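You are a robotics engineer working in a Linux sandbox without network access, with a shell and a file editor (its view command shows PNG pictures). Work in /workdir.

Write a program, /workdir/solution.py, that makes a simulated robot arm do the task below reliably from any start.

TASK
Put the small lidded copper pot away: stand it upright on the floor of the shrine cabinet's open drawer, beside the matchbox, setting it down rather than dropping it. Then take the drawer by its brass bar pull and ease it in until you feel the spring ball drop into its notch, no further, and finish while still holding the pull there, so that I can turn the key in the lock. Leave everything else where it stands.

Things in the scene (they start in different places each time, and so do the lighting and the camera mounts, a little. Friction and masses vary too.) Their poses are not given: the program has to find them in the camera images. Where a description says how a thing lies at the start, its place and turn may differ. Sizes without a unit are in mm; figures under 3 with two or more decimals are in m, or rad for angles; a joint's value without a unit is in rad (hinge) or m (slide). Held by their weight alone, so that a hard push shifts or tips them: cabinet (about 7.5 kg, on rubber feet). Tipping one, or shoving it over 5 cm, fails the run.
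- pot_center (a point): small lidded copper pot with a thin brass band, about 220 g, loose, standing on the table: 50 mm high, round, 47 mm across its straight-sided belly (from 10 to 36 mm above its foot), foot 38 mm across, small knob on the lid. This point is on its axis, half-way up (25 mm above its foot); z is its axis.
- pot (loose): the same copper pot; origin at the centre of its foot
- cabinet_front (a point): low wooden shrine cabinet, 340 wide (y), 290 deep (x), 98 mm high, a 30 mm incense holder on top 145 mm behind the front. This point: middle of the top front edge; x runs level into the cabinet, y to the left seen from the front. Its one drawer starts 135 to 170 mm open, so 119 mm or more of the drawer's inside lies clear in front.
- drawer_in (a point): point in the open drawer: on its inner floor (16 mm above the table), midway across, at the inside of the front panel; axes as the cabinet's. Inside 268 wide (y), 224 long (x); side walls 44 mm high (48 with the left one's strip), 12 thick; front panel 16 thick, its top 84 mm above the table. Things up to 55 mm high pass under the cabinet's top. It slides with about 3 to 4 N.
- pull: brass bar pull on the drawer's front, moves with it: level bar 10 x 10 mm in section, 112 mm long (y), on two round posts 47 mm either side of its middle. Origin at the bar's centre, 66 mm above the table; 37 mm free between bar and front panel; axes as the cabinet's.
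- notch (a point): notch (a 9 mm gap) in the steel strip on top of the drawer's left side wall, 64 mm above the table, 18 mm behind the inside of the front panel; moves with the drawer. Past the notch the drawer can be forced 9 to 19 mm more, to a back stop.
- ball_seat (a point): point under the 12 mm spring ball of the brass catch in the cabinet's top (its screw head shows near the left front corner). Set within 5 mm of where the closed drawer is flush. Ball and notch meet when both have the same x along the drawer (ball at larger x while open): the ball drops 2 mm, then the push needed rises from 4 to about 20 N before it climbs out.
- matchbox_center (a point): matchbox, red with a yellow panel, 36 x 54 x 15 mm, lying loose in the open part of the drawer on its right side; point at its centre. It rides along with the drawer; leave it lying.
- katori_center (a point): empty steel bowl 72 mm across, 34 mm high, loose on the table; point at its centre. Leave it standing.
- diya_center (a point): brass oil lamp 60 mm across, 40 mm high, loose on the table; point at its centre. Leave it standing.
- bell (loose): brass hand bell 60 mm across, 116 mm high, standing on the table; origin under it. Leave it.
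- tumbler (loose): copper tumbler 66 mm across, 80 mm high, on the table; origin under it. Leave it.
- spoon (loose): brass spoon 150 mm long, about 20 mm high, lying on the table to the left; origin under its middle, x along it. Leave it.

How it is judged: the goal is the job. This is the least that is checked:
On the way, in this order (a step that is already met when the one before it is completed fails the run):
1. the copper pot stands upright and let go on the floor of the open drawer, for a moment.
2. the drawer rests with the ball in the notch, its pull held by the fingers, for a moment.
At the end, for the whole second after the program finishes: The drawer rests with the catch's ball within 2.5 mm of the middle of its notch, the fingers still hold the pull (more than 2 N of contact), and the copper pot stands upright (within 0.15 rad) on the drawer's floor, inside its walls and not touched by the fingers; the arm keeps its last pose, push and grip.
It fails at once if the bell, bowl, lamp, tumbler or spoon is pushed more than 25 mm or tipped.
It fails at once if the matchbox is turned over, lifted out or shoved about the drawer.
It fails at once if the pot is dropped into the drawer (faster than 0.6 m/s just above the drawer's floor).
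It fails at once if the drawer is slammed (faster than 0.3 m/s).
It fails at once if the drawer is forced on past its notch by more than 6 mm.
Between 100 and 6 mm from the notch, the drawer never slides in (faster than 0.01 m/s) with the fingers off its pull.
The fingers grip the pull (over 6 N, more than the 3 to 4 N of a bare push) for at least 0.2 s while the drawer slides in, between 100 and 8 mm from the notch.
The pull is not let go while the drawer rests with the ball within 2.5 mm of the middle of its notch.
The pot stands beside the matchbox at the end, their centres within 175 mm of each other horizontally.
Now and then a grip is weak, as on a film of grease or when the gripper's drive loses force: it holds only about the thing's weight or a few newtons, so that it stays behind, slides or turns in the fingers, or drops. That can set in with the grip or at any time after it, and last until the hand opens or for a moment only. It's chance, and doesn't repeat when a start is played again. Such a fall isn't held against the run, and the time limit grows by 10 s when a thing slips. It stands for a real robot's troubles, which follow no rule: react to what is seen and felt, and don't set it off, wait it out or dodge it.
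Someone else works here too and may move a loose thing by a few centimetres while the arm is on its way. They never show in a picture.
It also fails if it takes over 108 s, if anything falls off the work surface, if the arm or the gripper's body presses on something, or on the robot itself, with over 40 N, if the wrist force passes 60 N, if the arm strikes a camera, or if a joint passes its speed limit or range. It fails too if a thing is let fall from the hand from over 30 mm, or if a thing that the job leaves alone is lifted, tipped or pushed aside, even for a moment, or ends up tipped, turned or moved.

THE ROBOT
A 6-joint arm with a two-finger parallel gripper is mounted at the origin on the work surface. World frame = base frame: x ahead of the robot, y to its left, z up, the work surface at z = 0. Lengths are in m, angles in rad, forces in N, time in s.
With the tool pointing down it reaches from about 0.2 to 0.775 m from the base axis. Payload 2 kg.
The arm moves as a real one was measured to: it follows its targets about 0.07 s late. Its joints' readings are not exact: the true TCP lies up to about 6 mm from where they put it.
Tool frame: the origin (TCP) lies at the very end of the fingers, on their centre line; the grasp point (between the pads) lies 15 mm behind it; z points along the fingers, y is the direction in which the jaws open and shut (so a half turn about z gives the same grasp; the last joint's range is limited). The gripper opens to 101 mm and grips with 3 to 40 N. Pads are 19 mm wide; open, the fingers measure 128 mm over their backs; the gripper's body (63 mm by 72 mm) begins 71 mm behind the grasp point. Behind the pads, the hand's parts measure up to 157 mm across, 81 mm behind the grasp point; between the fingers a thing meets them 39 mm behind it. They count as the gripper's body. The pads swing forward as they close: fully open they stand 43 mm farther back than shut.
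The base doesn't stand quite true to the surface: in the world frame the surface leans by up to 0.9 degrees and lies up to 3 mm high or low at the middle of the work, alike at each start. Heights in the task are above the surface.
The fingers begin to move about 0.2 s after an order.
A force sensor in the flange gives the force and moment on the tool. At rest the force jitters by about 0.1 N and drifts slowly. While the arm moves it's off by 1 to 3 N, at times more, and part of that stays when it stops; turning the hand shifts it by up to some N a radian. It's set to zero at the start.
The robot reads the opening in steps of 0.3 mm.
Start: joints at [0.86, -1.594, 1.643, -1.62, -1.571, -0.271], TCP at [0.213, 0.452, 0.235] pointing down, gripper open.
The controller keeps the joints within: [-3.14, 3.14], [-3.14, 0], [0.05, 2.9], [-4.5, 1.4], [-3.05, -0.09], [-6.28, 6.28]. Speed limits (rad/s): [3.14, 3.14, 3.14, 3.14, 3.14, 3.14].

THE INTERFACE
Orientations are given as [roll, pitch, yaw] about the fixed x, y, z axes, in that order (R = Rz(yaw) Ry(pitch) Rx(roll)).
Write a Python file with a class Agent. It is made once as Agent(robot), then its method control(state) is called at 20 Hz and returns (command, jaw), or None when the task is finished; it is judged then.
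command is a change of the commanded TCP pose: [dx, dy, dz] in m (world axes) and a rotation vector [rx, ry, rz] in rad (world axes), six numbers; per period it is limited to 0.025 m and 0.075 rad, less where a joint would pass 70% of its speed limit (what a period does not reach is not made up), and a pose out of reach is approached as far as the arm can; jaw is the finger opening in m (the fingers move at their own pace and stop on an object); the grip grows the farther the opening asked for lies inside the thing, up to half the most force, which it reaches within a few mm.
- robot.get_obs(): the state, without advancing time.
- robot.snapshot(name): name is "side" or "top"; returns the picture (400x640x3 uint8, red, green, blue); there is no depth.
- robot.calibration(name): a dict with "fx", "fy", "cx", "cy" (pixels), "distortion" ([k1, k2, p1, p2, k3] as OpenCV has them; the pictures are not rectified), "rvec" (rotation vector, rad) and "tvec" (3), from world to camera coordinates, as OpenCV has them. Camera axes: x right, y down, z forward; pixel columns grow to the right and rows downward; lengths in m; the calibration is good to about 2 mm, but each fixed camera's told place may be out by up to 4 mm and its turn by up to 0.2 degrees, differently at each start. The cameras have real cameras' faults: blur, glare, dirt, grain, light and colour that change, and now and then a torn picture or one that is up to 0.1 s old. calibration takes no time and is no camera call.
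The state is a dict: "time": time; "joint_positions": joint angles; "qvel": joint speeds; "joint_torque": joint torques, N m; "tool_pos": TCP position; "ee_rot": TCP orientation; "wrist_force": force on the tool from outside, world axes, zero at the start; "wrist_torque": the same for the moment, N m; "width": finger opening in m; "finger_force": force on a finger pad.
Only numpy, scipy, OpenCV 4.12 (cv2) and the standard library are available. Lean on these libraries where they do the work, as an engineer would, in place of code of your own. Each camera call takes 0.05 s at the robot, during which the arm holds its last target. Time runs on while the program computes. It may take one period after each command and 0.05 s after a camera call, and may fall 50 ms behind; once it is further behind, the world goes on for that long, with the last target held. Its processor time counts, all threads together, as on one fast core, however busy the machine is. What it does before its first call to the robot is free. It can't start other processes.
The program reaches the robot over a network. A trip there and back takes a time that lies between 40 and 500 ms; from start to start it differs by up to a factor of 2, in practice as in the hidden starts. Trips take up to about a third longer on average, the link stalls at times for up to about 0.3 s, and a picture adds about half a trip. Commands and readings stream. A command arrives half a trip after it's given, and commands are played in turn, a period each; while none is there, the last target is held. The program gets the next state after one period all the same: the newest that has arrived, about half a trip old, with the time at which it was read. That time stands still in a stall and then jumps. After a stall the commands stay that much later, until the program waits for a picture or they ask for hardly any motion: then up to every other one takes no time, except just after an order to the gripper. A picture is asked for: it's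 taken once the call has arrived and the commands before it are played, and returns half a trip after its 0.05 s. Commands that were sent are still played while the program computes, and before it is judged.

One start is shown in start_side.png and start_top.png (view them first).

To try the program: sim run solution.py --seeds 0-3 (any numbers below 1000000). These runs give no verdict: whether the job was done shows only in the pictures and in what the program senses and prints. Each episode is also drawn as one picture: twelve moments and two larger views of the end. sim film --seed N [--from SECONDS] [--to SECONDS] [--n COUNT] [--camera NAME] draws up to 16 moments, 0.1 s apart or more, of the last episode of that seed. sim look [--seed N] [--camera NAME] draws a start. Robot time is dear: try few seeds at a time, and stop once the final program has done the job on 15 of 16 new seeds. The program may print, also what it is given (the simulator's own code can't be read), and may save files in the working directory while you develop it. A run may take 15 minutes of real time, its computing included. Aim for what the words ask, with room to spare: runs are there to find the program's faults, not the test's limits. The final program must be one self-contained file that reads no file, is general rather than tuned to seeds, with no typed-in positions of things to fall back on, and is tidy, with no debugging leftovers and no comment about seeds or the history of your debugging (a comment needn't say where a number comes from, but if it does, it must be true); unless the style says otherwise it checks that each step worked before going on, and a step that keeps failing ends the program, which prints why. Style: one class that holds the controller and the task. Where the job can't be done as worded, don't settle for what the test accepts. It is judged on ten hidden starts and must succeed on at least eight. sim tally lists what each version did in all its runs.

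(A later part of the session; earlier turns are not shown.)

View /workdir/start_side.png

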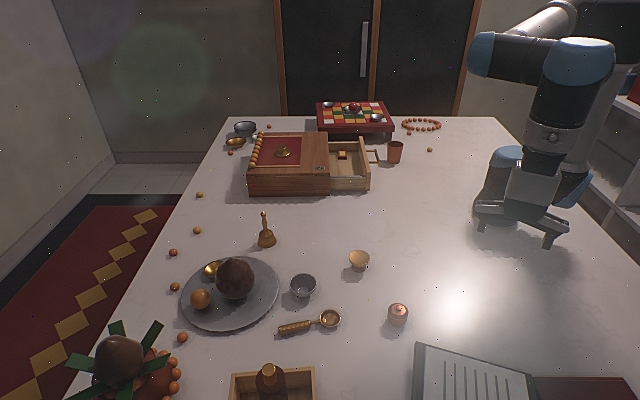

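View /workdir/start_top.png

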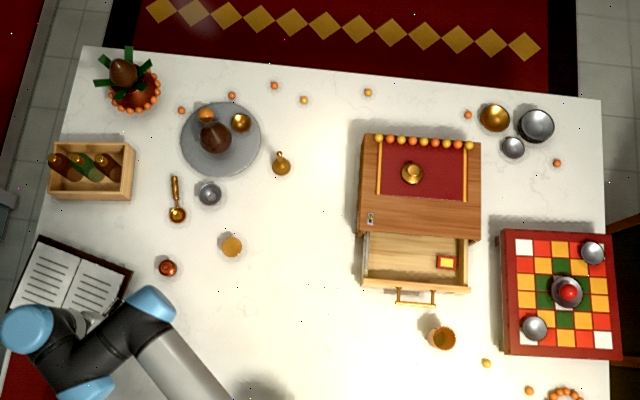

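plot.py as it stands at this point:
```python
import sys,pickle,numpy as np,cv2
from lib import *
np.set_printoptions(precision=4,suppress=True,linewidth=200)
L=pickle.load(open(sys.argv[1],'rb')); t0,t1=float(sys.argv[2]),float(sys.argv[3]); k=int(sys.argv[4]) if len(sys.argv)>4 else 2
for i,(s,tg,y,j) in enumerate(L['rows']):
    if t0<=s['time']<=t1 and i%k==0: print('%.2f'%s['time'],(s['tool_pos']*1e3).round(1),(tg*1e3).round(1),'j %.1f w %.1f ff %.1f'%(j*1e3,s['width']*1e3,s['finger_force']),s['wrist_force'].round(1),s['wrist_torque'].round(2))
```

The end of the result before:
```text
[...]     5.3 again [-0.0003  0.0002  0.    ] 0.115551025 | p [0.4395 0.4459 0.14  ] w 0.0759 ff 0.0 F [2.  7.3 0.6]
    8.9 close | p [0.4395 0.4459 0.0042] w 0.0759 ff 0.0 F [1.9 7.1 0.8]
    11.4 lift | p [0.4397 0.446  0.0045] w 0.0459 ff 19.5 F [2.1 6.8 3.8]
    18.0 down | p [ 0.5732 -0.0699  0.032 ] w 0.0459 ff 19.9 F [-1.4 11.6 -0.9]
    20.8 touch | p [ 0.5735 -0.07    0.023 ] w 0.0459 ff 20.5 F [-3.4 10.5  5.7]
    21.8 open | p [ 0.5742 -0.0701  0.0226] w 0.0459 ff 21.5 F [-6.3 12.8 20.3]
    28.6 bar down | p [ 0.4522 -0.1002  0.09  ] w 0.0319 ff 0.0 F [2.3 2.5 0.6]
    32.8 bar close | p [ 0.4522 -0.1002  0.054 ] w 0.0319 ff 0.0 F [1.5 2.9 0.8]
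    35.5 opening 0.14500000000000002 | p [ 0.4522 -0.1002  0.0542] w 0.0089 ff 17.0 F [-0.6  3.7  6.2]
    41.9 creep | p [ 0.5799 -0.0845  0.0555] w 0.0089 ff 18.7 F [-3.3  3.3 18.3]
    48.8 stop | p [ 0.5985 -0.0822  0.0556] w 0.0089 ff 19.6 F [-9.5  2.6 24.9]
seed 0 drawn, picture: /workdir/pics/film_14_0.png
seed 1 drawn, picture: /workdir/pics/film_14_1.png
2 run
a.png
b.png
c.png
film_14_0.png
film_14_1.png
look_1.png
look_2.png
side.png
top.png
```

View /workdir/pics/film_14_0.png

```bash
cd /workdir; python3 plot.py data/r_222242312.pkl 9.5 13 3; echo; python3 plot.py data/r_222242312.pkl 19 24 3; echo;  python3 plot.py data/r_222242312.pkl 32.5 54 3
```

```bash
cd /workdir; python3 plot.py data/r_222242019.pkl 33 55 4
```

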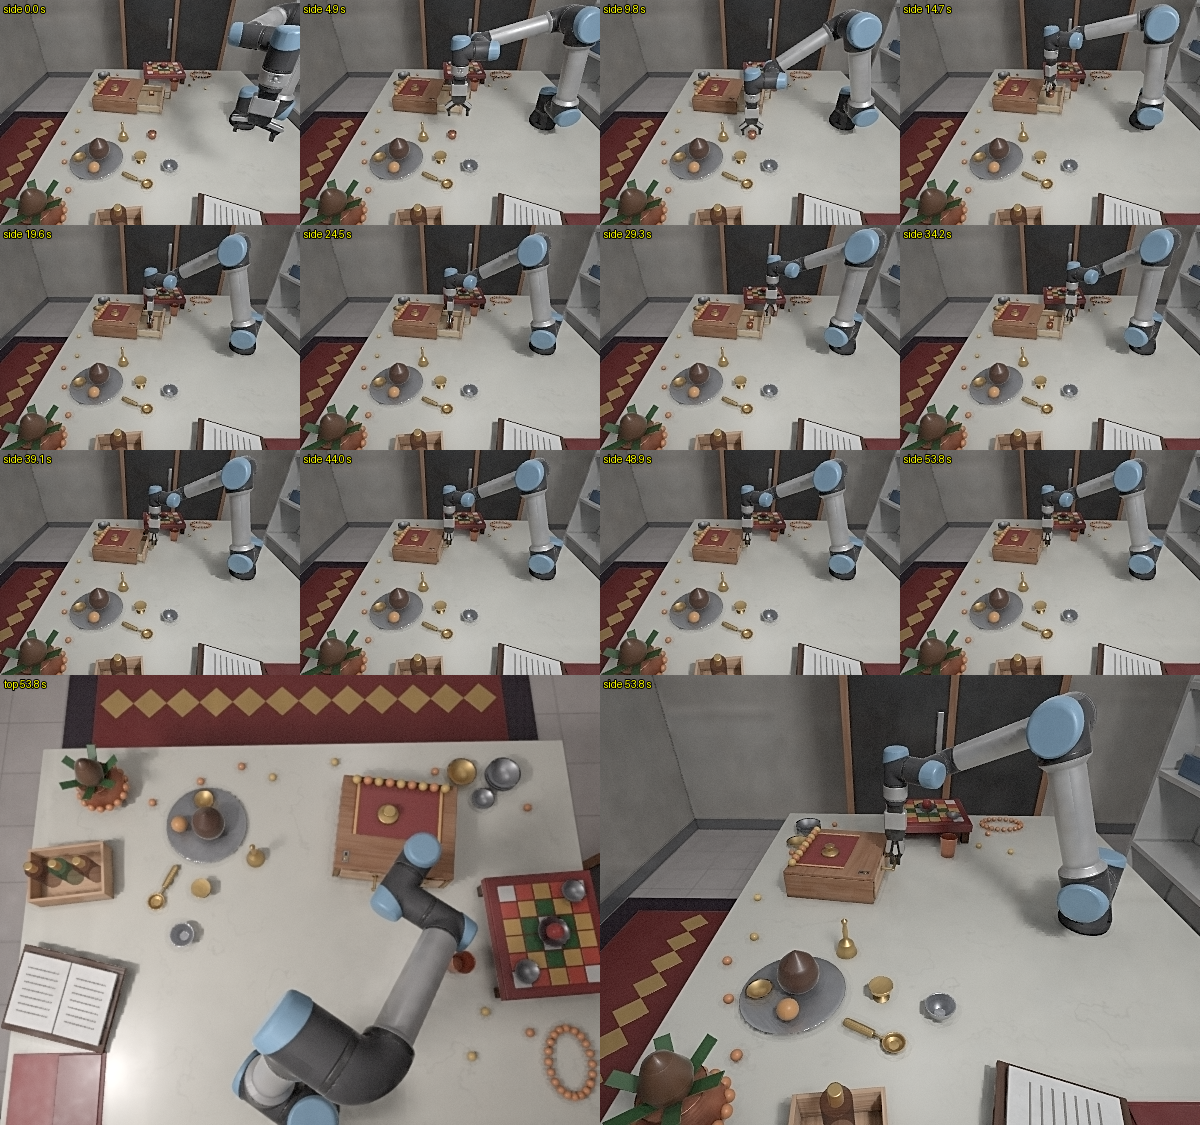

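```text
9.63 [554.3 143.9   4.2] [554.3 143.9   4.2] j 66.2 w 75.9 ff 0.0 [-5.  -0.1  0. ] [-0.    0.18  0.02]
9.78 [554.3 143.9   4.2] [554.3 143.9   4.2] j 60.4 w 75.9 ff 0.0 [-5.  -0.2 -0. ] [0.01 0.17 0.02]
9.90 [554.3 143.9   4.2] [554.3 143.9   4.2] j 54.5 w 75.9 ff 0.0 [-5.  -0.1  0. ] [0.01 0.16 0.01]
10.08 [554.3 143.9   4.2] [554.3 143.9   4.2] j 48.7 w 69.9 ff 0.0 [-4.9 -0.  -0.1] [0.01 0.17 0.02]
10.22 [554.3 143.9   4.2] [554.3 143.9   4.2] j 42.8 w 64.4 ff 0.0 [-5.1 -0.1  0.2] [-0.01  0.18  0.01]
10.38 [554.3 143.9   4.2] [554.3 143.9   4.2] j 37.0 w 58.4 ff 0.0 [-5.1 -0.3  0.2] [0.   0.17 0.01]
10.51 [554.3 143.9   4.2] [554.3 143.9   4.2] j 35.0 w 53.6 ff 0.3 [-5.  -0.1  0.6] [0.   0.26 0.01]
10.68 [554.4 143.9   4.2] [554.3 143.9   4.2] j 35.0 w 46.9 ff 1.6 [-6.2 -0.3  1.8] [-0.01  0.53  0.  ]
10.81 [554.6 143.9   4.5] [554.3 143.9   4.2] j 35.0 w 45.9 ff 19.2 [-5.7 -0.3  4.3] [-0.01  0.3   0.01]
10.97 [554.6 143.9   4.5] [554.3 143.9   4.2] j 35.0 w 45.9 ff 19.2 [-5.7 -0.4  4.3] [-0.02  0.31  0.01]
11.12 [554.6 143.9   4.5] [554.3 143.9   4.2] j 35.0 w 45.9 ff 19.2 [-5.8 -0.3  4.2] [-0.01  0.29  0.01]
11.28 [554.6 143.9   4.5] [554.3 143.9   4.2] j 35.0 w 45.9 ff 19.2 [-5.9 -0.2  4.2] [0.01 0.29 0.02]
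11.43 [554.6 143.9   4.5] [554.3 143.9   4.2] j 35.0 w 45.9 ff 19.2 [-5.7  0.   4.3] [-0.    0.29  0.01]
11.57 [554.6 143.9   4.5] [554.3 143.9   6.7] j 35.0 w 45.9 ff 19.2 [-5.8 -0.3  4.3] [0.01 0.31 0.01]
11.74 [554.6 143.9   4.5] [554.3 143.9  19.1] j 35.0 w 45.9 ff 19.2 [-5.8 -0.2  4.2] [-0.01  0.3   0.01]
11.87 [554.6 143.9   4.5] [554.3 143.9  36.7] j 35.0 w 45.9 ff 19.0 [-4.8 -0.3  1.8] [ 0.03 -0.07  0.02]
12.03 [554.  143.9   8.4] [554.3 143.9  54.4] j 35.0 w 45.9 ff 20.0 [-5.  -0.8 -4.2] [0.   0.17 0.01]
12.18 [554.1 143.9  22.4] [554.3 143.9  72.1] j 35.0 w 45.9 ff 20.0 [-4.8 -0.  -3.5] [0.01 0.16 0.01]
12.32 [554.2 143.9  39.1] [554.3 143.9  89.8] j 35.0 w 45.9 ff 20.0 [-5.4  0.8 -2.6] [0.03 0.19 0.02]
12.49 [554.2 143.9  58.8] [554.3 143.9 107.5] j 35.0 w 45.9 ff 20.0 [-4.5  0.8 -2.6] [0.01 0.13 0.  ]
12.61 [554.2 143.9  72.6] [554.3 143.9 125.1] j 35.0 w 45.9 ff 20.0 [-5.   0.6 -2.8] [0.01 0.15 0.  ]
12.79 [554.2 143.9  94.3] [554.3 143.9 137.5] j 35.0 w 45.9 ff 20.0 [-5.   0.3 -3.4] [0.01 0.14 0.01]
12.91 [554.2 143.9 107.1] [554.3 143.9 140. ] j 35.0 w 45.9 ff 20.0 [-5.1 -0.6 -3.3] [0.   0.18 0.  ]

19.06 [ 558.8 -201.4   26.1] [ 558.9 -201.5   24.4] j 35.0 w 45.9 ff 20.0 [-10.5 -10.7  -2. ] [-0.33  0.37 -0.06]
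19.23 [ 558.8 -201.4   25.4] [ 558.9 -201.5   23.8] j 35.0 w 45.9 ff 20.0 [-10.5 -10.1  -1.9] [-0.33  0.36 -0.05]
19.37 [ 558.8 -201.4   24.8] [ 558.9 -201.5   23.2] j 35.0 w 45.9 ff 20.0 [-11.1 -10.3  -2.6] [-0.32  0.38 -0.06]
19.52 [ 558.8 -201.4   24.2] [ 558.9 -201.5   22.6] j 35.0 w 45.9 ff 20.0 [-10.6 -10.   -2.1] [-0.32  0.36 -0.06]
19.67 [ 558.8 -201.4   23.6] [ 558.9 -201.5   22. ] j 35.0 w 45.9 ff 20.0 [-10.7  -9.4  -2. ] [-0.32  0.36 -0.07]
19.80 [ 558.8 -201.4   23.1] [ 558.9 -201.5   21.4] j 35.0 w 45.9 ff 20.0 [-10.6  -9.5  -1.7] [-0.31  0.37 -0.06]
19.99 [ 558.8 -201.4   22.3] [ 558.9 -201.5   20.8] j 35.0 w 45.9 ff 20.0 [-10.5  -9.7  -1.6] [-0.31  0.36 -0.06]
20.13 [ 558.8 -201.4   21.8] [ 558.9 -201.5   20.2] j 35.0 w 45.9 ff 20.0 [-10.8  -9.4  -1.6] [-0.3   0.38 -0.07]
20.23 [ 558.8 -201.4   21.4] [ 558.9 -201.5   19.6] j 35.0 w 45.9 ff 20.0 [-10.8  -9.7  -2. ] [-0.32  0.38 -0.05]
20.43 [ 558.9 -201.5   20.8] [ 558.9 -201.5   19. ] j 35.0 w 45.9 ff 20.4 [-12.   -9.2   3.8] [-0.1   0.8  -0.06]
20.58 [ 559.1 -201.6   20.7] [ 558.9 -201.5   19. ] j 35.0 w 45.9 ff 20.8 [-13.3  -8.    9.6] [ 0.18  1.23 -0.05]
20.74 [ 559.3 -201.7   20.5] [ 558.9 -201.5   19. ] j 35.0 w 45.9 ff 21.2 [-15.1  -7.1  15.5] [ 0.49  1.7  -0.05]
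20.83 [ 559.5 -201.8   20.4] [ 558.9 -201.5   19. ] j 35.0 w 45.9 ff 21.5 [-15.5  -6.6  19.4] [ 0.71  1.78 -0.04]
21.02 [ 559.7 -201.8   20.4] [ 558.9 -201.5   19. ] j 35.0 w 45.9 ff 21.5 [-14.8  -6.5  18.3] [ 0.66  1.5  -0.04]
21.18 [ 559.7 -201.8   20.4] [ 558.9 -201.5   19. ] j 35.0 w 45.9 ff 21.5 [-14.9  -6.7  18.4] [ 0.66  1.5  -0.07]
21.32 [ 559.7 -201.8   20.4] [ 558.9 -201.5   19. ] j 35.0 w 45.9 ff 21.5 [-14.6  -6.7  18.2] [ 0.64  1.49 -0.05]
21.49 [ 559.7 -201.8   20.4] [ 558.9 -201.5   19. ] j 36.9 w 45.9 ff 21.5 [-14.8  -6.5  18.4] [ 0.65  1.49 -0.05]
22.07 [ 559.7 -201.8   20.4] [ 558.9 -201.5   19. ] j 42.8 w 45.9 ff 21.5 [-14.5  -6.6  18.5] [ 0.65  1.49 -0.06]
22.15 [ 559.7 -201.8   20.4] [ 558.9 -201.5   19. ] j 48.6 w 45.9 ff 21.5 [-14.9  -6.5  18.3] [ 0.66  1.49 -0.07]
22.40 [ 559.7 -201.8   20.4] [ 558.9 -201.5   19. ] j 54.4 w 45.9 ff 21.5 [-14.8  -6.6  18.3] [ 0.65  1.49 -0.05]
22.56 [ 559.7 -201.8   20.4] [ 558.9 -201.5   19. ] j 60.2 w 45.9 ff 21.5 [-14.7  -6.7  18.3] [ 0.67  1.49 -0.05]
22.68 [ 559.7 -201.8   20.4] [ 558.9 -201.5   19. ] j 66.1 w 45.9 ff 21.5 [-14.7  -6.8  18.3] [ 0.67  1.49 -0.06]
22.85 [ 559.7 -201.8   20.3] [ 558.9 -201.5   19. ] j 68.0 w 46.6 ff 6.0 [-11.   -8.2   8.7] [ 0.07  0.42 -0.06]
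23.00 [ 558.9 -201.5   19.1] [ 558.9 -201.5   19. ] j 68.0 w 51.7 ff 0.0 [-10.9 -10.5   0.4] [-0.34  0.39 -0.05]
23.15 [ 558.9 -201.5   19. ] [ 558.9 -201.5   19. ] j 68.0 w 57.4 ff 0.0 [-10.8 -10.5   0.3] [-0.33  0.38 -0.05]
23.30 [ 558.9 -201.5   19. ] [ 558.9 -201.5   19. ] j 68.0 w 63.2 ff 0.0 [-10.9 -10.4   0.4] [-0.34  0.39 -0.06]
23.43 [ 558.9 -201.5   19. ] [ 558.9 -201.5   19. ] j 68.0 w 67.9 ff 0.0 [-10.7 -10.5   0.3] [-0.36  0.36 -0.05]
23.59 [ 558.9 -201.5   19. ] [ 558.9 -201.5   19. ] j 68.0 w 67.9 ff 0.0 [-10.7 -10.5   0.3] [-0.34  0.37 -0.07]
23.75 [ 558.9 -201.5   19. ] [ 558.9 -201.5   19. ] j 68.0 w 67.9 ff 0.0 [-11.1 -10.4   0.2] [-0.35  0.37 -0.06]
23.88 [ 558.9 -201.5   19. ] [ 558.9 -201.5   21.5] j 68.0 w 67.9 ff 0.0 [-10.9 -10.4   0.8] [-0.35  0.38 -0.06]

32.57 [ 425.7 -222.9   54.3] [ 425.8 -222.9   54. ] j 32.0 w 31.9 ff 0.0 [ -0.8 -18.    0.1] [-0.59  0.02 -0.17]
32.72 [ 425.8 -222.9   54. ] [ 425.8 -222.9   54. ] j 32.0 w 31.9 ff 0.0 [ -0.9 -18.3   0.2] [-0.6   0.03 -0.17]
32.86 [ 425.8 -222.9   54. ] [ 425.8 -222.9   54. ] j 30.1 w 31.9 ff 0.0 [ -1.  -18.2   0.3] [-0.61  0.03 -0.16]
33.02 [ 425.8 -222.9   54. ] [ 425.8 -222.9   54. ] j 27.2 w 31.9 ff 0.0 [ -1.1 -18.3   0.3] [-0.61  0.02 -0.17]
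33.17 [ 425.8 -222.9   54. ] [ 425.8 -222.9   54. ] j 24.2 w 31.9 ff 0.0 [ -0.8 -18.4   0.4] [-0.61  0.03 -0.16]
33.33 [ 425.8 -222.9   54. ] [ 425.8 -222.9   54. ] j 21.3 w 31.9 ff 0.0 [ -0.9 -18.3   0.4] [-0.6   0.03 -0.18]
33.48 [ 425.8 -222.9   54. ] [ 425.8 -222.9   54. ] j 18.4 w 29.0 ff 0.0 [ -0.8 -18.3   0.3] [-0.62  0.03 -0.19]
33.60 [ 425.8 -222.9   54. ] [ 425.8 -222.9   54. ] j 15.5 w 26.8 ff 0.0 [ -0.7 -18.4   0.2] [-0.62  0.02 -0.16]
33.74 [ 425.8 -222.9   54. ] [ 425.8 -222.9   54. ] j 12.6 w 24.2 ff 0.0 [ -1.  -18.4   0. ] [-0.61  0.04 -0.19]
33.92 [ 425.8 -222.9   54. ] [ 425.8 -222.9   54. ] j 9.7 w 20.4 ff 0.0 [ -0.9 -18.1   0.5] [-0.6   0.03 -0.17]
34.04 [ 425.8 -222.9   54. ] [ 425.8 -222.9   54. ] j 6.8 w 18.5 ff 0.0 [ -0.8 -18.3   0.3] [-0.6   0.04 -0.16]
34.22 [ 425.8 -222.9   54. ] [ 425.8 -222.9   54. ] j 3.9 w 14.7 ff 0.0 [ -1.1 -18.2   0.3] [-0.59  0.03 -0.16]
34.37 [ 425.5 -222.9   54. ] [ 425.8 -222.9   54. ] j 1.0 w 12.1 ff 2.0 [ -4.1 -17.3   4.3] [-0.22  1.29 -0.15]
34.50 [ 425.6 -222.9   54.1] [ 425.8 -222.9   54. ] j 0.0 w 9.6 ff 7.3 [ -3.1 -17.    6.9] [-0.19  0.84 -0.11]
34.64 [ 425.7 -222.9   54.2] [ 425.8 -222.9   54. ] j 0.0 w 8.9 ff 17.0 [ -2.8 -17.1   5.4] [-0.23  0.74 -0.09]
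34.80 [ 425.7 -222.9   54.2] [ 425.8 -222.9   54. ] j 0.0 w 8.9 ff 17.0 [ -2.9 -16.8   5.3] [-0.22  0.75 -0.1 ]
34.96 [ 425.8 -222.9   54.2] [ 425.8 -222.9   54. ] j 0.0 w 8.9 ff 17.0 [ -2.7 -17.1   5.4] [-0.23  0.74 -0.1 ]
35.11 [ 425.7 -222.9   54.2] [ 425.8 -222.9   54. ] j 0.0 w 8.9 ff 17.0 [ -2.7 -16.9   5.3] [-0.21  0.74 -0.11]
35.27 [ 425.7 -222.9   54.2] [ 425.8 -222.9   54. ] j 0.0 w 8.9 ff 17.0 [ -2.8 -17.    5.5] [-0.22  0.74 -0.1 ]
35.41 [ 425.8 -222.9   54.2] [ 425.8 -222.9   54. ] j 0.0 w 8.9 ff 17.0 [ -2.9 -16.9   5.6] [-0.23  0.73 -0.11]
36.01 [ 425.7 -222.9   54.2] [ 427.9 -223.2   54. ] j 0.0 w 8.9 ff 17.0 [ -2.9 -16.9   5.5] [-0.24  0.74 -0.11]
36.17 [ 425.7 -222.9   54.2] [ 433.7 -223.9   54. ] j 0.0 w 8.9 ff 17.0 [ -2.8 -17.    5.5] [-0.22  0.74 -0.11]
36.27 [ 425.8 -222.9   54.2] [ 439.6 -224.6   54. ] j 0.0 w 8.9 ff 17.1 [ -3.9 -16.7   6. ] [-0.14  1.   -0.1 ]
36.46 [ 429.6 -223.4   54.1] [ 445.5 -225.3   54. ] j 0.0 w 8.9 ff 17.4 [ -7.6 -15.6   7.2] [ 0.12  2.02 -0.12]
36.62 [ 434.8 -224.1   54.2] [ 451.4 -226.1   54. ] j 0.0 w 8.9 ff 17.4 [ -7.9 -15.3   7.8] [ 0.01  2.04 -0.1 ]
36.77 [ 440.8 -224.9   54.2] [ 457.3 -226.8   54. ] j 0.0 w 8.9 ff 17.5 [ -7.6 -16.4   8. ] [-0.11  2.03 -0.1 ]
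36.92 [ 447.  -225.8   54.3] [ 463.2 -227.5   54. ] j 0.0 w 8.9 ff 17.5 [ -6.8 -16.2   8.2] [-0.25  2.05 -0.11]
37.06 [ 452.3 -226.5   54.4] [ 469.1 -228.3   54. ] j 0.0 w 8.9 ff 17.6 [ -7.1 -17.4   8.4] [-0.39  2.08 -0.11]
37.23 [ 458.9 -227.4   54.4] [ 475. -229.   54.] j 0.0 w 8.9 ff 17.7 [ -7.4 -18.5  10. ] [-0.55  2.1  -0.11]
37.33 [ 463.2 -228.    54.5] [ 480.9 -229.7   54. ] j 0.0 w 8.9 ff 17.7 [ -7.3 -18.2   9.8] [-0.64  2.11 -0.11]
37.51 [ 470.1 -229.    54.6] [ 486.9 -230.5   54. ] j 0.0 w 8.9 ff 17.8 [ -7.5 -18.9  10. ] [-0.81  2.13 -0.12]
37.63 [ 475.1 -229.6   54.6] [ 492.8 -231.2   54. ] j 0.0 w 8.9 ff 17.8 [ -7.8 -19.4  10.1] [-0.91  2.15 -0.11]
37.83 [ 482.6 -230.7   54.7] [ 498.7 -231.9   54. ] j 0.0 w 8.9 ff 17.9 [ -7.8 -18.7  11. ] [-1.07  2.18 -0.11]
37.98 [ 488.3 -231.5   54.8] [ 504.6 -232.7   54. ] j 0.0 w 8.9 ff 18.0 [ -7.4 -19.5  11.7] [-1.15  2.21 -0.11]
38.09 [ 492.9 -232.1   54.8] [ 510.5 -233.4   54. ] j 0.0 w 8.9 ff 18.1 [ -7.9 -20.   12.8] [-1.28  2.21 -0.11]
38.27 [ 500.2 -233.1   54.9] [ 516.4 -234.1   54. ] j 0.0 w 8.9 ff 18.1 [ -7.  -20.   12.5] [-1.42  2.19 -0.1 ]
38.40 [ 505.1 -233.8   55. ] [ 522.3 -234.9   54. ] j 0.0 w 8.9 ff 18.2 [ -8.  -21.1  13.9] [-1.55  2.25 -0.11]
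38.57 [ 511.7 -234.7   55. ] [ 528.2 -235.6   54. ] j 0.0 w 8.9 ff 18.2 [ -8.1 -20.7  14.1] [-1.68  2.29 -0.12]
38.67 [ 515.6 -235.2   55.1] [ 534.2 -236.3   54. ] j 0.0 w 8.9 ff 18.3 [ -8.5 -20.6  13.3] [-1.75  2.3  -0.11]
38.86 [ 523.2 -236.3   55.2] [ 540.1 -237.1   54. ] j 0.0 w 8.9 ff 18.3 [ -8.2 -21.9  14.7] [-1.96  2.31 -0.12]
39.02 [ 529.5 -237.1   55.2] [ 546.  -237.8   54. ] j 0.0 w 8.9 ff 18.4 [ -8.2 -22.   15.3] [-2.08  2.34 -0.12]
39.17 [ 535.4 -238.    55.3] [ 551.9 -238.5   54. ] j 0.0 w 8.9 ff 18.4 [ -8.8 -21.7  15.2] [-2.19  2.37 -0.1 ]
39.31 [ 541.  -238.7   55.3] [ 557.8 -239.3   54. ] j 0.0 w 8.9 ff 18.5 [ -8.4 -23.3  15.5] [-2.36  2.37 -0.13]
39.47 [ 547.3 -239.6   55.4] [ 562.9 -239.9   54. ] j 0.0 w 8.9 ff 18.5 [ -9.1 -23.4  16.1] [-2.49  2.4  -0.11]
39.58 [ 551.3 -240.1   55.5] [ 563.7 -240.    54. ] j 0.0 w 8.9 ff 18.5 [ -8.6 -23.4  16.4] [-2.55  2.39 -0.12]
39.75 [ 557.8 -241.    55.5] [ 563.7 -240.    54. ] j 0.0 w 8.9 ff 18.6 [ -8.5 -24.4  16.9] [-2.69  2.42 -0.12]
39.92 [ 563.3 -241.8   55.6] [ 563.7 -240.    54. ] j 0.0 w 8.9 ff 18.5 [ -6.8 -24.5  16.5] [-2.91  1.98 -0.12]
40.07 [ 564.  -241.9   55.6] [ 563.7 -240.    54. ] j 0.0 w 8.9 ff 18.4 [ -6.2 -25.   15.1] [-3.02  1.7  -0.12]
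40.17 [ 564.  -241.9   55.6] [ 563.7 -240.    54. ] j 0.0 w 8.9 ff 18.4 [ -5.9 -24.9  15.1] [-3.04  1.66 -0.12]
40.38 [ 564.  -241.9   55.6] [ 563.7 -240.    54. ] j 0.0 w 8.9 ff 18.4 [ -6.  -25.1  14.9] [-3.05  1.65 -0.13]
40.51 [ 564.  -241.9   55.6] [ 563.7 -240.    54. ] j 0.0 w 8.9 ff 18.4 [ -6.1 -25.1  15. ] [-3.05  1.64 -0.13]
40.62 [ 564.  -241.9   55.6] [ 563.7 -240.    54. ] j 0.0 w 8.9 ff 18.4 [ -6. -25.  15.] [-3.04  1.66 -0.11]
40.81 [ 564.  -241.9   55.6] [ 563.7 -240.    54. ] j 0.0 w 8.9 ff 18.4 [ -5.9 -25.   14.9] [-3.04  1.66 -0.12]
40.95 [ 564.  -241.9   55.6] [ 563.7 -240.    54. ] j 0.0 w 8.9 ff 18.4 [ -6.2 -25.   14.9] [-3.05  1.66 -0.12]
41.12 [ 564.  -241.9   55.6] [ 563.7 -240.    54. ] j 0.0 w 8.9 ff 18.4 [ -6.1 -24.9  15. ] [-3.05  1.66 -0.11]
41.27 [ 564.  -241.9   55.6] [ 563.7 -240.    54. ] j 0.0 w 8.9 ff 18.4 [ -6.1 -24.9  15. ] [-3.06  1.64 -0.12]
41.39 [ 564.  -241.9   55.6] [ 563.7 -240.    54. ] j 0.0 w 8.9 ff 18.4 [ -5.9 -24.9  15. ] [-3.03  1.67 -0.11]
41.57 [ 564.  -241.9   55.6] [ 563.7 -240.    54. ] j 0.0 w 8.9 ff 18.4 [ -5.9 -25.   15.1] [-3.05  1.66 -0.12]
41.72 [ 564.  -241.9   55.6] [ 563.7 -240.    54. ] j 0.0 w 8.9 ff 18.4 [ -5.8 -24.8  14.9] [-3.05  1.66 -0.11]
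41.87 [ 564.  -241.9   55.6] [ 563.7 -240.    54. ] j 0.0 w 8.9 ff 18.4 [ -6.1 -24.8  15.1] [-3.05  1.66 -0.12]
42.01 [ 564.  -241.9   55.6] [ 563.7 -240.    54. ] j 0.0 w 8.9 ff 18.4 [ -6.1 -25.   15.1] [-3.04  1.68 -0.12]
42.12 [ 564.  -241.9   55.6] [ 563.9 -240.    54. ] j 0.0 w 8.9 ff 18.4 [ -6.  -24.9  15.1] [-3.06  1.66 -0.11]
42.30 [ 564.  -241.9   55.6] [ 564.3 -240.1   54. ] j 0.0 w 8.9 ff 18.4 [ -6.1 -25.1  14.9] [-3.06  1.67 -0.11]
42.43 [ 564.  -241.9   55.6] [ 564.8 -240.1   54. ] j 0.0 w 8.9 ff 18.4 [ -5.9 -25.   15. ] [-3.05  1.65 -0.11]
42.62 [ 564.2 -241.9   55.6] [ 565.2 -240.2   54. ] j 0.0 w 8.9 ff 18.5 [ -7.1 -25.   15.7] [-2.96  1.98 -0.11]
42.77 [ 564.6 -242.    55.6] [ 565.6 -240.3   54. ] j 0.0 w 8.9 ff 18.5 [ -6.9 -24.7  15.8] [-2.98  2.03 -0.12]
42.92 [ 565.1 -242.1   55.6] [ 566.1 -240.3   54. ] j 0.0 w 8.9 ff 18.5 [ -7.1 -25.   15.8] [-2.99  2.01 -0.11]
43.08 [ 565.5 -242.1   55.6] [ 566.5 -240.4   54. ] j 0.0 w 8.9 ff 18.5 [ -6.4 -25.   15.9] [-3.05  1.85 -0.11]
43.21 [ 565.9 -242.2   55.6] [ 567.  -240.4   54. ] j 0.0 w 8.9 ff 18.5 [ -6.8 -25.1  15.8] [-3.04  1.94 -0.13]
43.37 [ 566.4 -242.2   55.7] [ 567.4 -240.5   54. ] j 0.0 w 8.9 ff 18.5 [ -7.1 -24.6  15.9] [-3.01  2.01 -0.12]
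43.51 [ 566.8 -242.3   55.7] [ 567.9 -240.5   54. ] j 0.0 w 8.9 ff 18.5 [ -7.1 -24.8  15.9] [-3.05  1.95 -0.11]
43.62 [ 567.2 -242.4   55.7] [ 568.3 -240.6   54. ] j 0.0 w 8.9 ff 18.5 [ -7.2 -24.9  16. ] [-3.07  1.94 -0.12]
43.80 [ 567.7 -242.4   55.7] [ 568.8 -240.6   54. ] j 0.0 w 8.9 ff 18.5 [ -7.2 -24.9  16.1] [-3.1   1.9  -0.11]
43.88 [ 567.9 -242.5   55.7] [ 569.2 -240.7   54. ] j 0.0 w 8.9 ff 18.5 [ -7.2 -25.2  16. ] [-3.06  1.98 -0.12]
44.11 [ 568.6 -242.6   55.7] [ 569.7 -240.7   54. ] j 0.0 w 8.9 ff 18.5 [ -6.9 -25.8  15.9] [-3.12  1.93 -0.12]
44.27 [ 568.9 -242.6   55.7] [ 570.1 -240.8   54. ] j 0.0 w 8.9 ff 18.5 [ -6.7 -25.6  15.7] [-3.14  1.88 -0.13]
44.39 [ 569.3 -242.6   55.7] [ 570.5 -240.9   54. ] j 0.0 w 8.9 ff 18.5 [ -7.1 -25.8  15.5] [-3.13  1.88 -0.12]
44.54 [ 569.7 -242.7   55.7] [ 571.  -240.9   54. ] j 0.0 w 8.9 ff 18.6 [ -7.4 -25.5  15.9] [-3.11  2.04 -0.12]
44.69 [ 570.2 -242.8   55.7] [ 571.4 -241.    54. ] j 0.0 w 8.9 ff 18.5 [ -7.1 -25.6  15.8] [-3.16  1.88 -0.12]
44.85 [ 570.6 -242.8   55.7] [ 571.9 -241.    54. ] j 0.0 w 8.9 ff 18.6 [ -7.8 -25.3  16.4] [-3.13  2.11 -0.13]
45.02 [ 571.2 -242.9   55.7] [ 572.3 -241.1   54. ] j 0.0 w 8.9 ff 18.6 [ -7.2 -25.7  16.1] [-3.16  2.06 -0.13]
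45.17 [ 571.6 -243.    55.7] [ 572.8 -241.1   54. ] j 0.0 w 8.9 ff 18.5 [ -6.7 -26.5  15.4] [-3.25  1.81 -0.13]
45.31 [ 572.1 -243.    55.7] [ 573.2 -241.2   54. ] j 0.0 w 8.9 ff 18.5 [ -6.9 -26.   15.5] [-3.24  1.81 -0.13]
45.46 [ 572.6 -243.1   55.7] [ 573.7 -241.2   54. ] j 0.0 w 8.9 ff 18.4 [ -6.  -26.6  15. ] [-3.34  1.53 -0.13]
45.56 [ 573.  -243.1   55.7] [ 574.1 -241.3   54. ] j 0.0 w 8.9 ff 18.3 [ -5.2 -27.   14.6] [-3.4   1.28 -0.12]
45.77 [ 573.7 -243.2   55.7] [ 574.5 -241.4   54. ] j 0.0 w 8.9 ff 18.2 [ -3.6 -26.9  13.6] [-3.59  0.65 -0.11]
45.92 [ 574.3 -243.3   55.8] [ 575.  -241.4   54. ] j 0.0 w 8.9 ff 18.1 [ -1.7 -26.9  12.6] [-3.7   0.14 -0.12]
46.06 [ 574.9 -243.4   55.8] [ 575.4 -241.5   54. ] j 0.0 w 8.9 ff 17.9 [  0.9 -27.9  11.2] [-3.92 -0.67 -0.12]
46.22 [ 575.7 -243.5   55.8] [ 575.9 -241.5   54. ] j 0.0 w 8.9 ff 17.6 [  5.1 -29.4   8.8] [-4.27 -1.94 -0.12]
46.35 [ 576.1 -243.6   55.8] [ 576.3 -241.6   54. ] j 0.0 w 8.9 ff 17.7 [  3.7 -29.2   9.1] [-4.21 -1.68 -0.13]
46.52 [ 576.8 -243.7   55.8] [ 576.8 -241.6   54. ] j 0.0 w 8.9 ff 17.6 [  4.8 -29.4   8.2] [-4.33 -2.08 -0.11]
46.64 [ 577.  -243.7   55.8] [ 577.2 -241.7   54. ] j 0.0 w 8.9 ff 17.7 [  3.5 -29.2   9.6] [-4.21 -1.55 -0.12]
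46.82 [ 577.3 -243.7   55.8] [ 577.7 -241.7   54. ] j 0.0 w 8.9 ff 18.0 [  0.6 -28.3  11.5] [-3.96 -0.6  -0.12]
46.98 [ 577.5 -243.8   55.8] [ 578.1 -241.8   54. ] j 0.0 w 8.9 ff 18.2 [ -1.9 -27.4  13.1] [-3.76  0.22 -0.12]
47.12 [ 577.7 -243.8   55.8] [ 578.6 -241.9   54. ] j 0.0 w 8.9 ff 18.4 [ -4.3 -26.9  14.7] [-3.55  1.03 -0.12]
47.23 [ 577.9 -243.8   55.8] [ 579.  -241.9   54. ] j 0.0 w 8.9 ff 18.6 [ -6.4 -26.3  16. ] [-3.39  1.68 -0.12]
47.42 [ 578.2 -243.9   55.8] [ 579.4 -242.    54. ] j 0.0 w 8.9 ff 18.8 [ -9.9 -25.5  18.5] [-3.12  2.8  -0.14]
47.57 [ 578.3 -243.9   55.8] [ 579.9 -242.    54. ] j 0.0 w 8.9 ff 19.1 [-12.4 -24.6  19.9] [-2.9   3.62 -0.14]
47.68 [ 578.5 -243.9   55.8] [ 579.9 -242.    54. ] j 0.0 w 8.9 ff 19.2 [-14.5 -24.3  21.6] [-2.77  4.28 -0.14]
47.88 [ 578.8 -244.    55.7] [ 579.9 -242.    54. ] j 0.0 w 8.9 ff 19.5 [-17.6 -23.3  23.6] [-2.47  5.41 -0.14]
47.97 [ 578.9 -244.    55.7] [ 579.9 -242.    54. ] j 0.0 w 8.9 ff 19.6 [-19.1 -23.1  24.5] [-2.36  5.93 -0.13]
48.13 [ 579.  -244.    55.7] [ 579.9 -242.    54. ] j 0.0 w 8.9 ff 19.7 [-20.  -23.1  25.1] [-2.27  6.24 -0.13]
48.30 [ 579.  -244.    55.7] [ 579.9 -242.    54. ] j 0.0 w 8.9 ff 19.7 [-20.  -23.   25.1] [-2.28  6.23 -0.14]
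48.45 [ 579.  -244.    55.7] [ 579.9 -242.    54. ] j 0.0 w 8.9 ff 19.7 [-20.  -22.9  25. ] [-2.28  6.23 -0.13]
48.62 [ 579.  -244.    55.7] [ 579.9 -242.    54. ] j 0.0 w 8.9 ff 19.7 [-20. -23.  25.] [-2.28  6.23 -0.14]
49.71 [ 579.  -244.    55.7] [ 579.6 -242.    54. ] j 0.0 w 8.9 ff 19.7 [-20.  -22.9  24.7] [-2.31  6.24 -0.12]
49.83 [ 579.  -244.    55.7] [ 579.3 -241.9   54. ] j 0.0 w 8.9 ff 19.7 [-19.9 -23.   25. ] [-2.3   6.23 -0.13]
50.01 [ 579.  -244.1   55.7] [ 579.  -241.9   54. ] j 0.0 w 8.9 ff 19.5 [-18.7 -23.4  24. ] [-2.46  5.84 -0.13]
50.16 [ 578.9 -244.1   55.8] [ 578.7 -241.9   54. ] j 0.0 w 8.9 ff 19.4 [-16.7 -24.1  22.7] [-2.7   5.22 -0.12]
50.28 [ 578.8 -244.1   55.8] [ 578.4 -241.8   54. ] j 0.0 w 8.9 ff 19.3 [-15.3 -24.6  22. ] [-2.81  4.79 -0.13]
50.42 [ 578.7 -244.    55.8] [ 578.1 -241.8   54. ] j 0.0 w 8.9 ff 19.1 [-13.8 -25.   20.8] [-2.95  4.23 -0.12]
50.59 [ 578.5 -244.    55.8] [ 577.8 -241.8   54. ] j 0.0 w 8.9 ff 19.0 [-11.8 -25.4  19.5] [-3.11  3.58 -0.12]
50.73 [ 578.4 -244.    55.8] [ 577.5 -241.7   54. ] j 0.0 w 8.9 ff 18.8 [-10.1 -25.9  18.5] [-3.25  3.03 -0.13]
50.90 [ 578.2 -243.9   55.8] [ 577.2 -241.7   54. ] j 0.0 w 8.9 ff 18.7 [ -8.1 -26.5  17. ] [-3.42  2.37 -0.12]
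51.05 [ 578.1 -244.    55.8] [ 576.9 -241.7   54. ] j 0.0 w 8.9 ff 18.6 [ -6.9 -26.7  16.7] [-3.49  2.03 -0.12]
51.19 [ 578.  -243.9   55.8] [ 576.9 -241.7   54. ] j 0.0 w 8.9 ff 18.5 [ -5.4 -27.1  15.4] [-3.63  1.5  -0.12]
51.36 [ 577.8 -243.9   55.8] [ 576.9 -241.7   54. ] j 0.0 w 8.9 ff 18.3 [ -3.3 -27.6  13.9] [-3.79  0.85 -0.13]
51.50 [ 577.7 -243.9   55.8] [ 576.9 -241.7   54. ] j 0.0 w 8.9 ff 18.2 [ -1.5 -27.8  12.9] [-3.93  0.29 -0.11]
51.65 [ 577.6 -243.9   55.8] [ 576.9 -241.7   54. ] j 0.0 w 8.9 ff 18.1 [ -1.1 -27.8  13. ] [-3.94  0.19 -0.13]
51.81 [ 577.6 -243.9   55.8] [ 576.9 -241.7   54. ] j 0.0 w 8.9 ff 18.1 [ -1.1 -27.8  12.8] [-3.95  0.21 -0.12]
51.95 [ 577.6 -243.9   55.8] [ 576.9 -241.7   54. ] j 0.0 w 8.9 ff 18.1 [ -1.2 -28.   12.9] [-3.94  0.2  -0.12]
52.12 [ 577.7 -243.9   55.8] [ 576.9 -241.7   54. ] j 0.0 w 8.9 ff 18.1 [ -1.3 -28.   12.8] [-3.93  0.19 -0.12]
```

```text
33.02 [ 452.2 -100.2   54. ] [ 452.2 -100.2   54. ] j 27.2 w 31.9 ff 0.0 [1.7 2.9 1. ] [ 0.05  0.   -0.02]
33.19 [ 452.2 -100.2   54. ] [ 452.2 -100.2   54. ] j 23.3 w 31.9 ff 0.0 [1.7 3.1 0.8] [ 0.05  0.01 -0.02]
33.37 [ 452.2 -100.2   54. ] [ 452.2 -100.2   54. ] j 19.4 w 30.9 ff 0.0 [1.6 3.  0.9] [ 0.06 -0.   -0.02]
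33.62 [ 452.2 -100.2   54. ] [ 452.2 -100.2   54. ] j 15.5 w 26.2 ff 0.0 [1.6 3.  0.8] [ 0.04 -0.01 -0.01]
33.79 [ 452.2 -100.2   54. ] [ 452.2 -100.2   54. ] j 11.6 w 23.0 ff 0.0 [1.7 3.  0.8] [ 0.03 -0.01 -0.03]
34.00 [ 452.2 -100.2   54. ] [ 452.2 -100.2   54. ] j 7.8 w 18.8 ff 0.0 [1.7 3.  0.8] [ 0.05 -0.   -0.01]
34.22 [ 452.2 -100.2   54. ] [ 452.2 -100.2   54. ] j 3.9 w 14.7 ff 0.0 [1.5 2.9 0.7] [ 0.04 -0.   -0.02]
34.41 [ 451.9 -100.2   54. ] [ 452.2 -100.2   54. ] j 0.0 w 11.2 ff 2.2 [-2.9  3.3  5.3] [0.17 1.44 0.01]
34.62 [ 452.2 -100.2   54.2] [ 452.2 -100.2   54. ] j 0.0 w 8.9 ff 17.0 [-0.8  4.   6.3] [0.33 0.82 0.14]
34.81 [ 452.2 -100.2   54.2] [ 452.2 -100.2   54. ] j 0.0 w 8.9 ff 17.0 [-0.5  4.   6.1] [0.34 0.79 0.13]
34.97 [ 452.2 -100.2   54.2] [ 452.2 -100.2   54. ] j 0.0 w 8.9 ff 17.0 [-0.7  3.7  6.2] [0.33 0.79 0.12]
35.22 [ 452.2 -100.2   54.2] [ 452.2 -100.2   54. ] j 0.0 w 8.9 ff 17.0 [-0.8  3.7  6.1] [0.32 0.8  0.13]
35.41 [ 452.2 -100.2   54.2] [ 452.2 -100.2   54. ] j 0.0 w 8.9 ff 17.0 [-0.6  3.7  6.2] [0.32 0.81 0.14]
36.12 [ 452.2 -100.2   54.2] [456.1 -99.7  54. ] j 0.0 w 8.9 ff 17.0 [-0.8  3.7  6.2] [0.32 0.81 0.12]
36.33 [ 452.3 -100.2   54.2] [463.9 -98.7  54. ] j 0.0 w 8.9 ff 17.1 [-1.3  3.6  6.4] [0.35 0.93 0.13]
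36.52 [455.5 -99.7  54.1] [471.8 -97.7  54. ] j 0.0 w 8.9 ff 17.4 [-4.8  4.1  7.5] [0.4  2.14 0.13]
36.72 [462.9 -98.8  54.2] [479.6 -96.7  54. ] j 0.0 w 8.9 ff 17.6 [-4.7  4.   9.5] [0.42 2.14 0.13]
36.93 [471.4 -97.8  54.3] [487.4 -95.7  54. ] j 0.0 w 8.9 ff 17.7 [-4.5  4.3 10.5] [0.4  2.13 0.12]
37.12 [479.  -96.9  54.3] [495.2 -94.7  54. ] j 0.0 w 8.9 ff 17.8 [-4.7  4.2 10.2] [0.38 2.14 0.13]
37.33 [486.5 -95.9  54.4] [503.  -93.7  54. ] j 0.0 w 8.9 ff 17.8 [-4.6  4.3 11.7] [0.39 2.15 0.13]
37.52 [493.6 -95.1  54.5] [510.8 -92.7  54. ] j 0.0 w 8.9 ff 18.0 [-4.4  4.3 13.3] [0.4  2.15 0.14]
37.72 [501.3 -94.1  54.6] [518.6 -91.7  54. ] j 0.0 w 8.9 ff 18.0 [-4.4  4.4 12.7] [0.36 2.15 0.13]
37.93 [509.8 -93.1  54.6] [526.5 -90.7  54. ] j 0.0 w 8.9 ff 18.1 [-5.1  4.5 13.9] [0.34 2.13 0.13]
38.10 [516.4 -92.3  54.7] [534.3 -89.7  54. ] j 0.0 w 8.9 ff 18.2 [-4.7  3.7 14.2] [0.32 2.14 0.12]
38.33 [525.2 -91.2  54.8] [542.1 -88.7  54. ] j 0.0 w 8.9 ff 18.3 [-3.9  2.9 15.1] [0.28 2.02 0.11]
38.51 [531.8 -90.4  54.9] [549.9 -87.7  54. ] j 0.0 w 8.9 ff 18.4 [-4.6  3.8 16.3] [0.29 2.16 0.13]
38.73 [540.3 -89.3  55. ] [557.7 -86.7  54. ] j 0.0 w 8.9 ff 18.5 [-5.   4.  17.8] [0.25 2.15 0.13]
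38.92 [547.9 -88.4  55.1] [565.5 -85.7  54. ] j 0.0 w 8.9 ff 18.6 [-4.8  3.5 17.5] [0.21 2.15 0.14]
39.12 [555.7 -87.4  55.2] [573.3 -84.7  54. ] j 0.0 w 8.9 ff 18.6 [-5.   4.2 18.8] [0.18 2.14 0.13]
39.28 [562.3 -86.6  55.2] [579. -84.  54.] j 0.0 w 8.9 ff 18.7 [-5.2  3.3 18.6] [0.14 2.12 0.14]
39.47 [569.5 -85.7  55.3] [579.2 -84.   54. ] j 0.0 w 8.9 ff 18.8 [-5.3  4.  19.1] [0.08 2.14 0.14]
39.73 [578.8 -84.6  55.4] [579.2 -84.   54. ] j 0.0 w 8.9 ff 18.7 [-3.6  3.6 19.1] [0.07 1.75 0.13]
39.85 [579.9 -84.5  55.4] [579.2 -84.   54. ] j 0.0 w 8.9 ff 18.7 [-3.3  3.3 18.4] [0.01 1.58 0.15]
40.12 [579.9 -84.5  55.5] [579.2 -84.   54. ] j 0.0 w 8.9 ff 18.7 [-3.2  3.2 18. ] [0.   1.5  0.14]
40.31 [579.9 -84.5  55.5] [579.2 -84.   54. ] j 0.0 w 8.9 ff 18.7 [-3.2  3.3 18.2] [-0.    1.5   0.14]
40.53 [579.9 -84.5  55.5] [579.2 -84.   54. ] j 0.0 w 8.9 ff 18.7 [-3.3  3.3 18.2] [0.01 1.5  0.13]
40.73 [579.9 -84.5  55.5] [579.2 -84.   54. ] j 0.0 w 8.9 ff 18.7 [-3.4  3.2 18.1] [0.   1.5  0.14]
40.91 [579.9 -84.5  55.4] [579.2 -84.   54. ] j 0.0 w 8.9 ff 18.7 [-3.2  3.3 18.2] [0.01 1.5  0.14]
41.10 [579.9 -84.5  55.4] [579.2 -84.   54. ] j 0.0 w 8.9 ff 18.7 [-3.3  3.2 18.1] [-0.    1.49  0.14]
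41.32 [579.9 -84.5  55.5] [579.2 -84.   54. ] j 0.0 w 8.9 ff 18.7 [-3.2  3.2 18.2] [-0.01  1.51  0.13]
41.51 [579.9 -84.5  55.5] [579.2 -84.   54. ] j 0.0 w 8.9 ff 18.7 [-3.2  3.4 18.1] [-0.    1.5   0.14]
41.73 [579.9 -84.5  55.5] [579.2 -84.   54. ] j 0.0 w 8.9 ff 18.7 [-3.2  3.3 18.3] [0.01 1.5  0.15]
41.93 [579.9 -84.5  55.5] [579.2 -84.   54. ] j 0.0 w 8.9 ff 18.7 [-3.3  3.3 18.3] [0.   1.5  0.14]
42.12 [579.9 -84.5  55.5] [579.8 -83.9  54. ] j 0.0 w 8.9 ff 18.7 [-3.3  3.3 18.3] [0.02 1.51 0.15]
42.33 [579.9 -84.5  55.5] [580.4 -83.8  54. ] j 0.0 w 8.9 ff 18.7 [-3.4  3.4 18.2] [0.   1.55 0.14]
42.52 [580.4 -84.4  55.5] [581.  -83.8  54. ] j 0.0 w 8.9 ff 18.7 [-3.2  3.5 18.2] [-0.02  1.56  0.13]
42.71 [580.9 -84.4  55.5] [581.6 -83.7  54. ] j 0.0 w 8.9 ff 18.7 [-3.5  3.3 18.2] [-0.    1.55  0.15]
42.89 [581.5 -84.3  55.5] [582.2 -83.6  54. ] j 0.0 w 8.9 ff 18.7 [-3.9  3.  18. ] [-0.01  1.54  0.15]
43.13 [582.2 -84.2  55.5] [582.8 -83.5  54. ] j 0.0 w 8.9 ff 18.7 [-3.7  3.  18.4] [0.01 1.52 0.15]
43.33 [582.8 -84.1  55.5] [583.4 -83.5  54. ] j 0.0 w 8.9 ff 18.7 [-3.7  3.1 18.2] [-0.01  1.55  0.16]
43.52 [583.4 -84.1  55.5] [583.9 -83.4  54. ] j 0.0 w 8.9 ff 18.7 [-3.4  3.2 18.5] [-0.03  1.62  0.13]
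43.73 [584.  -84.   55.5] [584.5 -83.3  54. ] j 0.0 w 8.9 ff 18.8 [-3.5  2.7 18.3] [-0.03  1.72  0.13]
43.92 [584.5 -83.9  55.5] [585.1 -83.2  54. ] j 0.0 w 8.9 ff 18.8 [-3.3  2.5 19.1] [-0.02  1.74  0.12]
44.13 [585.1 -83.8  55.5] [585.7 -83.2  54. ] j 0.0 w 8.9 ff 18.7 [-3.1  2.6 19. ] [0.   1.55 0.13]
44.31 [585.6 -83.8  55.5] [586.3 -83.1  54. ] j 0.0 w 8.9 ff 18.8 [-3.4  2.8 19. ] [-0.03  1.76  0.13]
44.51 [586.2 -83.7  55.5] [586.9 -83.   54. ] j 0.0 w 8.9 ff 18.7 [-2.7  3.  18.9] [-0.02  1.5   0.12]
44.71 [586.8 -83.6  55.5] [587.5 -82.9  54. ] j 0.0 w 8.9 ff 18.8 [-3.1  2.6 18.1] [-0.04  1.6   0.12]
44.93 [587.5 -83.6  55.5] [588.1 -82.9  54. ] j 0.0 w 8.9 ff 18.8 [-3.   2.4 18.7] [-0.04  1.61  0.13]
45.12 [588.1 -83.5  55.5] [588.7 -82.8  54. ] j 0.0 w 8.9 ff 18.7 [-2.8  2.5 18.8] [-0.04  1.51  0.11]
45.33 [588.7 -83.4  55.6] [589.3 -82.7  54. ] j 0.0 w 8.9 ff 18.8 [-3.   2.5 19. ] [-0.06  1.6   0.13]
45.52 [589.3 -83.3  55.5] [589.9 -82.6  54. ] j 0.0 w 8.9 ff 18.8 [-3.   2.6 19.2] [-0.06  1.67  0.13]
45.73 [589.9 -83.2  55.5] [590.5 -82.6  54. ] j 0.0 w 8.9 ff 18.8 [-3.2  1.9 19.1] [-0.06  1.66  0.13]
45.92 [590.5 -83.2  55.6] [591.1 -82.5  54. ] j 0.0 w 8.9 ff 18.8 [-2.8  2.4 19.3] [-0.03  1.51  0.14]
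46.10 [591.  -83.1  55.6] [591.7 -82.4  54. ] j 0.0 w 8.9 ff 18.8 [-3.8  2.8 19.3] [-0.05  1.7   0.15]
46.33 [591.7 -83.   55.6] [592.3 -82.3  54. ] j 0.0 w 8.9 ff 18.8 [-3.9  2.7 19.6] [-0.07  1.56  0.15]
46.52 [592.4 -82.9  55.6] [592.8 -82.3  54. ] j 0.0 w 8.9 ff 18.7 [-2.3  2.4 18.8] [-0.07  1.15  0.12]
46.72 [593.  -82.9  55.6] [593.4 -82.2  54. ] j 0.0 w 8.9 ff 18.6 [-1.3  2.2 18.2] [-0.06  0.92  0.14]
46.92 [593.8 -82.8  55.6] [594.  -82.1  54. ] j 0.0 w 8.9 ff 18.4 [ 1.1  2.8 17. ] [-0.06  0.18  0.13]
47.11 [594.5 -82.7  55.6] [594.6 -82.   54. ] j 0.0 w 8.9 ff 18.2 [ 3.7  2.7 15.4] [-0.06 -0.61  0.14]
47.33 [595.5 -82.5  55.7] [595.2 -82.   54. ] j 0.0 w 8.9 ff 17.9 [ 7.9  2.6 12.1] [-0.06 -2.19  0.16]
47.52 [596.2 -82.5  55.7] [595.8 -81.9  54. ] j 0.0 w 8.9 ff 17.8 [ 9.1  2.4 11.9] [-0.06 -2.44  0.14]
47.73 [596.9 -82.4  55.7] [596.4 -81.8  54. ] j 0.0 w 8.9 ff 17.9 [ 8.8  2.2 12.6] [-0.05 -2.31  0.13]
47.93 [597.2 -82.3  55.7] [597.  -81.7  54. ] j 0.0 w 8.9 ff 18.1 [ 5.8  2.3 14.7] [-0.05 -1.23  0.13]
48.12 [597.5 -82.3  55.7] [597.6 -81.7  54. ] j 0.0 w 8.9 ff 18.4 [ 2.6  2.5 17.1] [-0.06 -0.16  0.13]
48.33 [597.8 -82.3  55.7] [598.2 -81.6  54. ] j 0.0 w 8.9 ff 18.7 [-1.1  2.5 19.7] [-0.08  1.08  0.13]
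48.53 [598.1 -82.3  55.6] [598.8 -81.5  54. ] j 0.0 w 8.9 ff 19.1 [-4.6  2.5 22.1] [-0.11  2.26  0.12]
48.71 [598.4 -82.2  55.6] [599.4 -81.4  54. ] j 0.0 w 8.9 ff 19.4 [-7.9  2.5 24.1] [-0.11  3.34  0.11]
48.93 [598.7 -82.2  55.6] [599.5 -81.4  54. ] j 0.0 w 8.9 ff 19.8 [-12.1   2.5  26.7] [-0.12  4.69  0.11]
49.12 [599.  -82.1  55.6] [599.5 -81.4  54. ] j 0.0 w 8.9 ff 20.2 [-15.6   2.2  29.2] [-0.14  5.83  0.08]
49.31 [599.1 -82.1  55.6] [599.5 -81.4  54. ] j 0.0 w 8.9 ff 20.3 [-17.    2.3  30. ] [-0.15  6.31  0.09]
49.51 [599.1 -82.1  55.6] [599.5 -81.4  54. ] j 0.0 w 8.9 ff 20.3 [-17.    2.2  30. ] [-0.15  6.29  0.11]
49.73 [599.1 -82.1  55.6] [599.5 -81.4  54. ] j 0.0 w 8.9 ff 20.3 [-17.    2.5  29.8] [-0.13  6.3   0.1 ]
50.96 [599.1 -82.1  55.6] [599.3 -81.4  54. ] j 0.0 w 8.9 ff 20.3 [-17.1   2.2  30.2] [-0.14  6.3   0.09]
51.15 [599.1 -82.2  55.6] [598.9 -81.5  54. ] j 0.0 w 8.9 ff 20.3 [-17.    2.1  30.2] [-0.15  6.3   0.1 ]
51.36 [599.  -82.2  55.6] [598.5 -81.5  54. ] j 0.0 w 8.9 ff 20.1 [-15.1   1.7  28.8] [-0.25  5.69  0.1 ]
51.54 [598.9 -82.2  55.6] [598.1 -81.6  54. ] j 0.0 w 8.9 ff 19.8 [-12.5   1.8  26.9] [-0.28  4.82  0.11]
51.72 [598.7 -82.2  55.6] [597.7 -81.6  54. ] j 0.0 w 8.9 ff 19.6 [-10.4   2.   25.3] [-0.3   4.13  0.1 ]
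51.94 [598.5 -82.3  55.6] [597.3 -81.7  54. ] j 0.0 w 8.9 ff 19.3 [-7.6  2.1 23.5] [-0.27  3.2   0.11]
52.15 [598.3 -82.3  55.6] [596.9 -81.7  54. ] j 0.0 w 8.9 ff 19.1 [-4.9  2.  21.7] [-0.27  2.36  0.12]
52.35 [598.1 -82.3  55.7] [596.6 -81.8  54. ] j 0.0 w 8.9 ff 18.8 [-2.4  1.9 20.1] [-0.25  1.53  0.11]
52.49 [598.  -82.3  55.7] [596.5 -81.8  54. ] j 0.0 w 8.9 ff 18.7 [-0.9  2.  19.1] [-0.26  0.99  0.12]
52.75 [597.8 -82.3  55.7] [596.5 -81.8  54. ] j 0.0 w 8.9 ff 18.4 [ 2.2  2.  17.3] [-0.23 -0.01  0.13]
52.96 [597.8 -82.4  55.7] [596.5 -81.8  54. ] j 0.0 w 8.9 ff 18.4 [ 2.5  2.  17.1] [-0.24 -0.08  0.13]
53.14 [597.8 -82.4  55.7] [596.5 -81.8  54. ] j 0.0 w 8.9 ff 18.4 [ 2.4  2.  17.1] [-0.23 -0.09  0.13]
53.33 [597.8 -82.4  55.7] [596.5 -81.8  54. ] j 0.0 w 8.9 ff 18.4 [ 2.5  2.2 17.1] [-0.24 -0.07  0.13]
```

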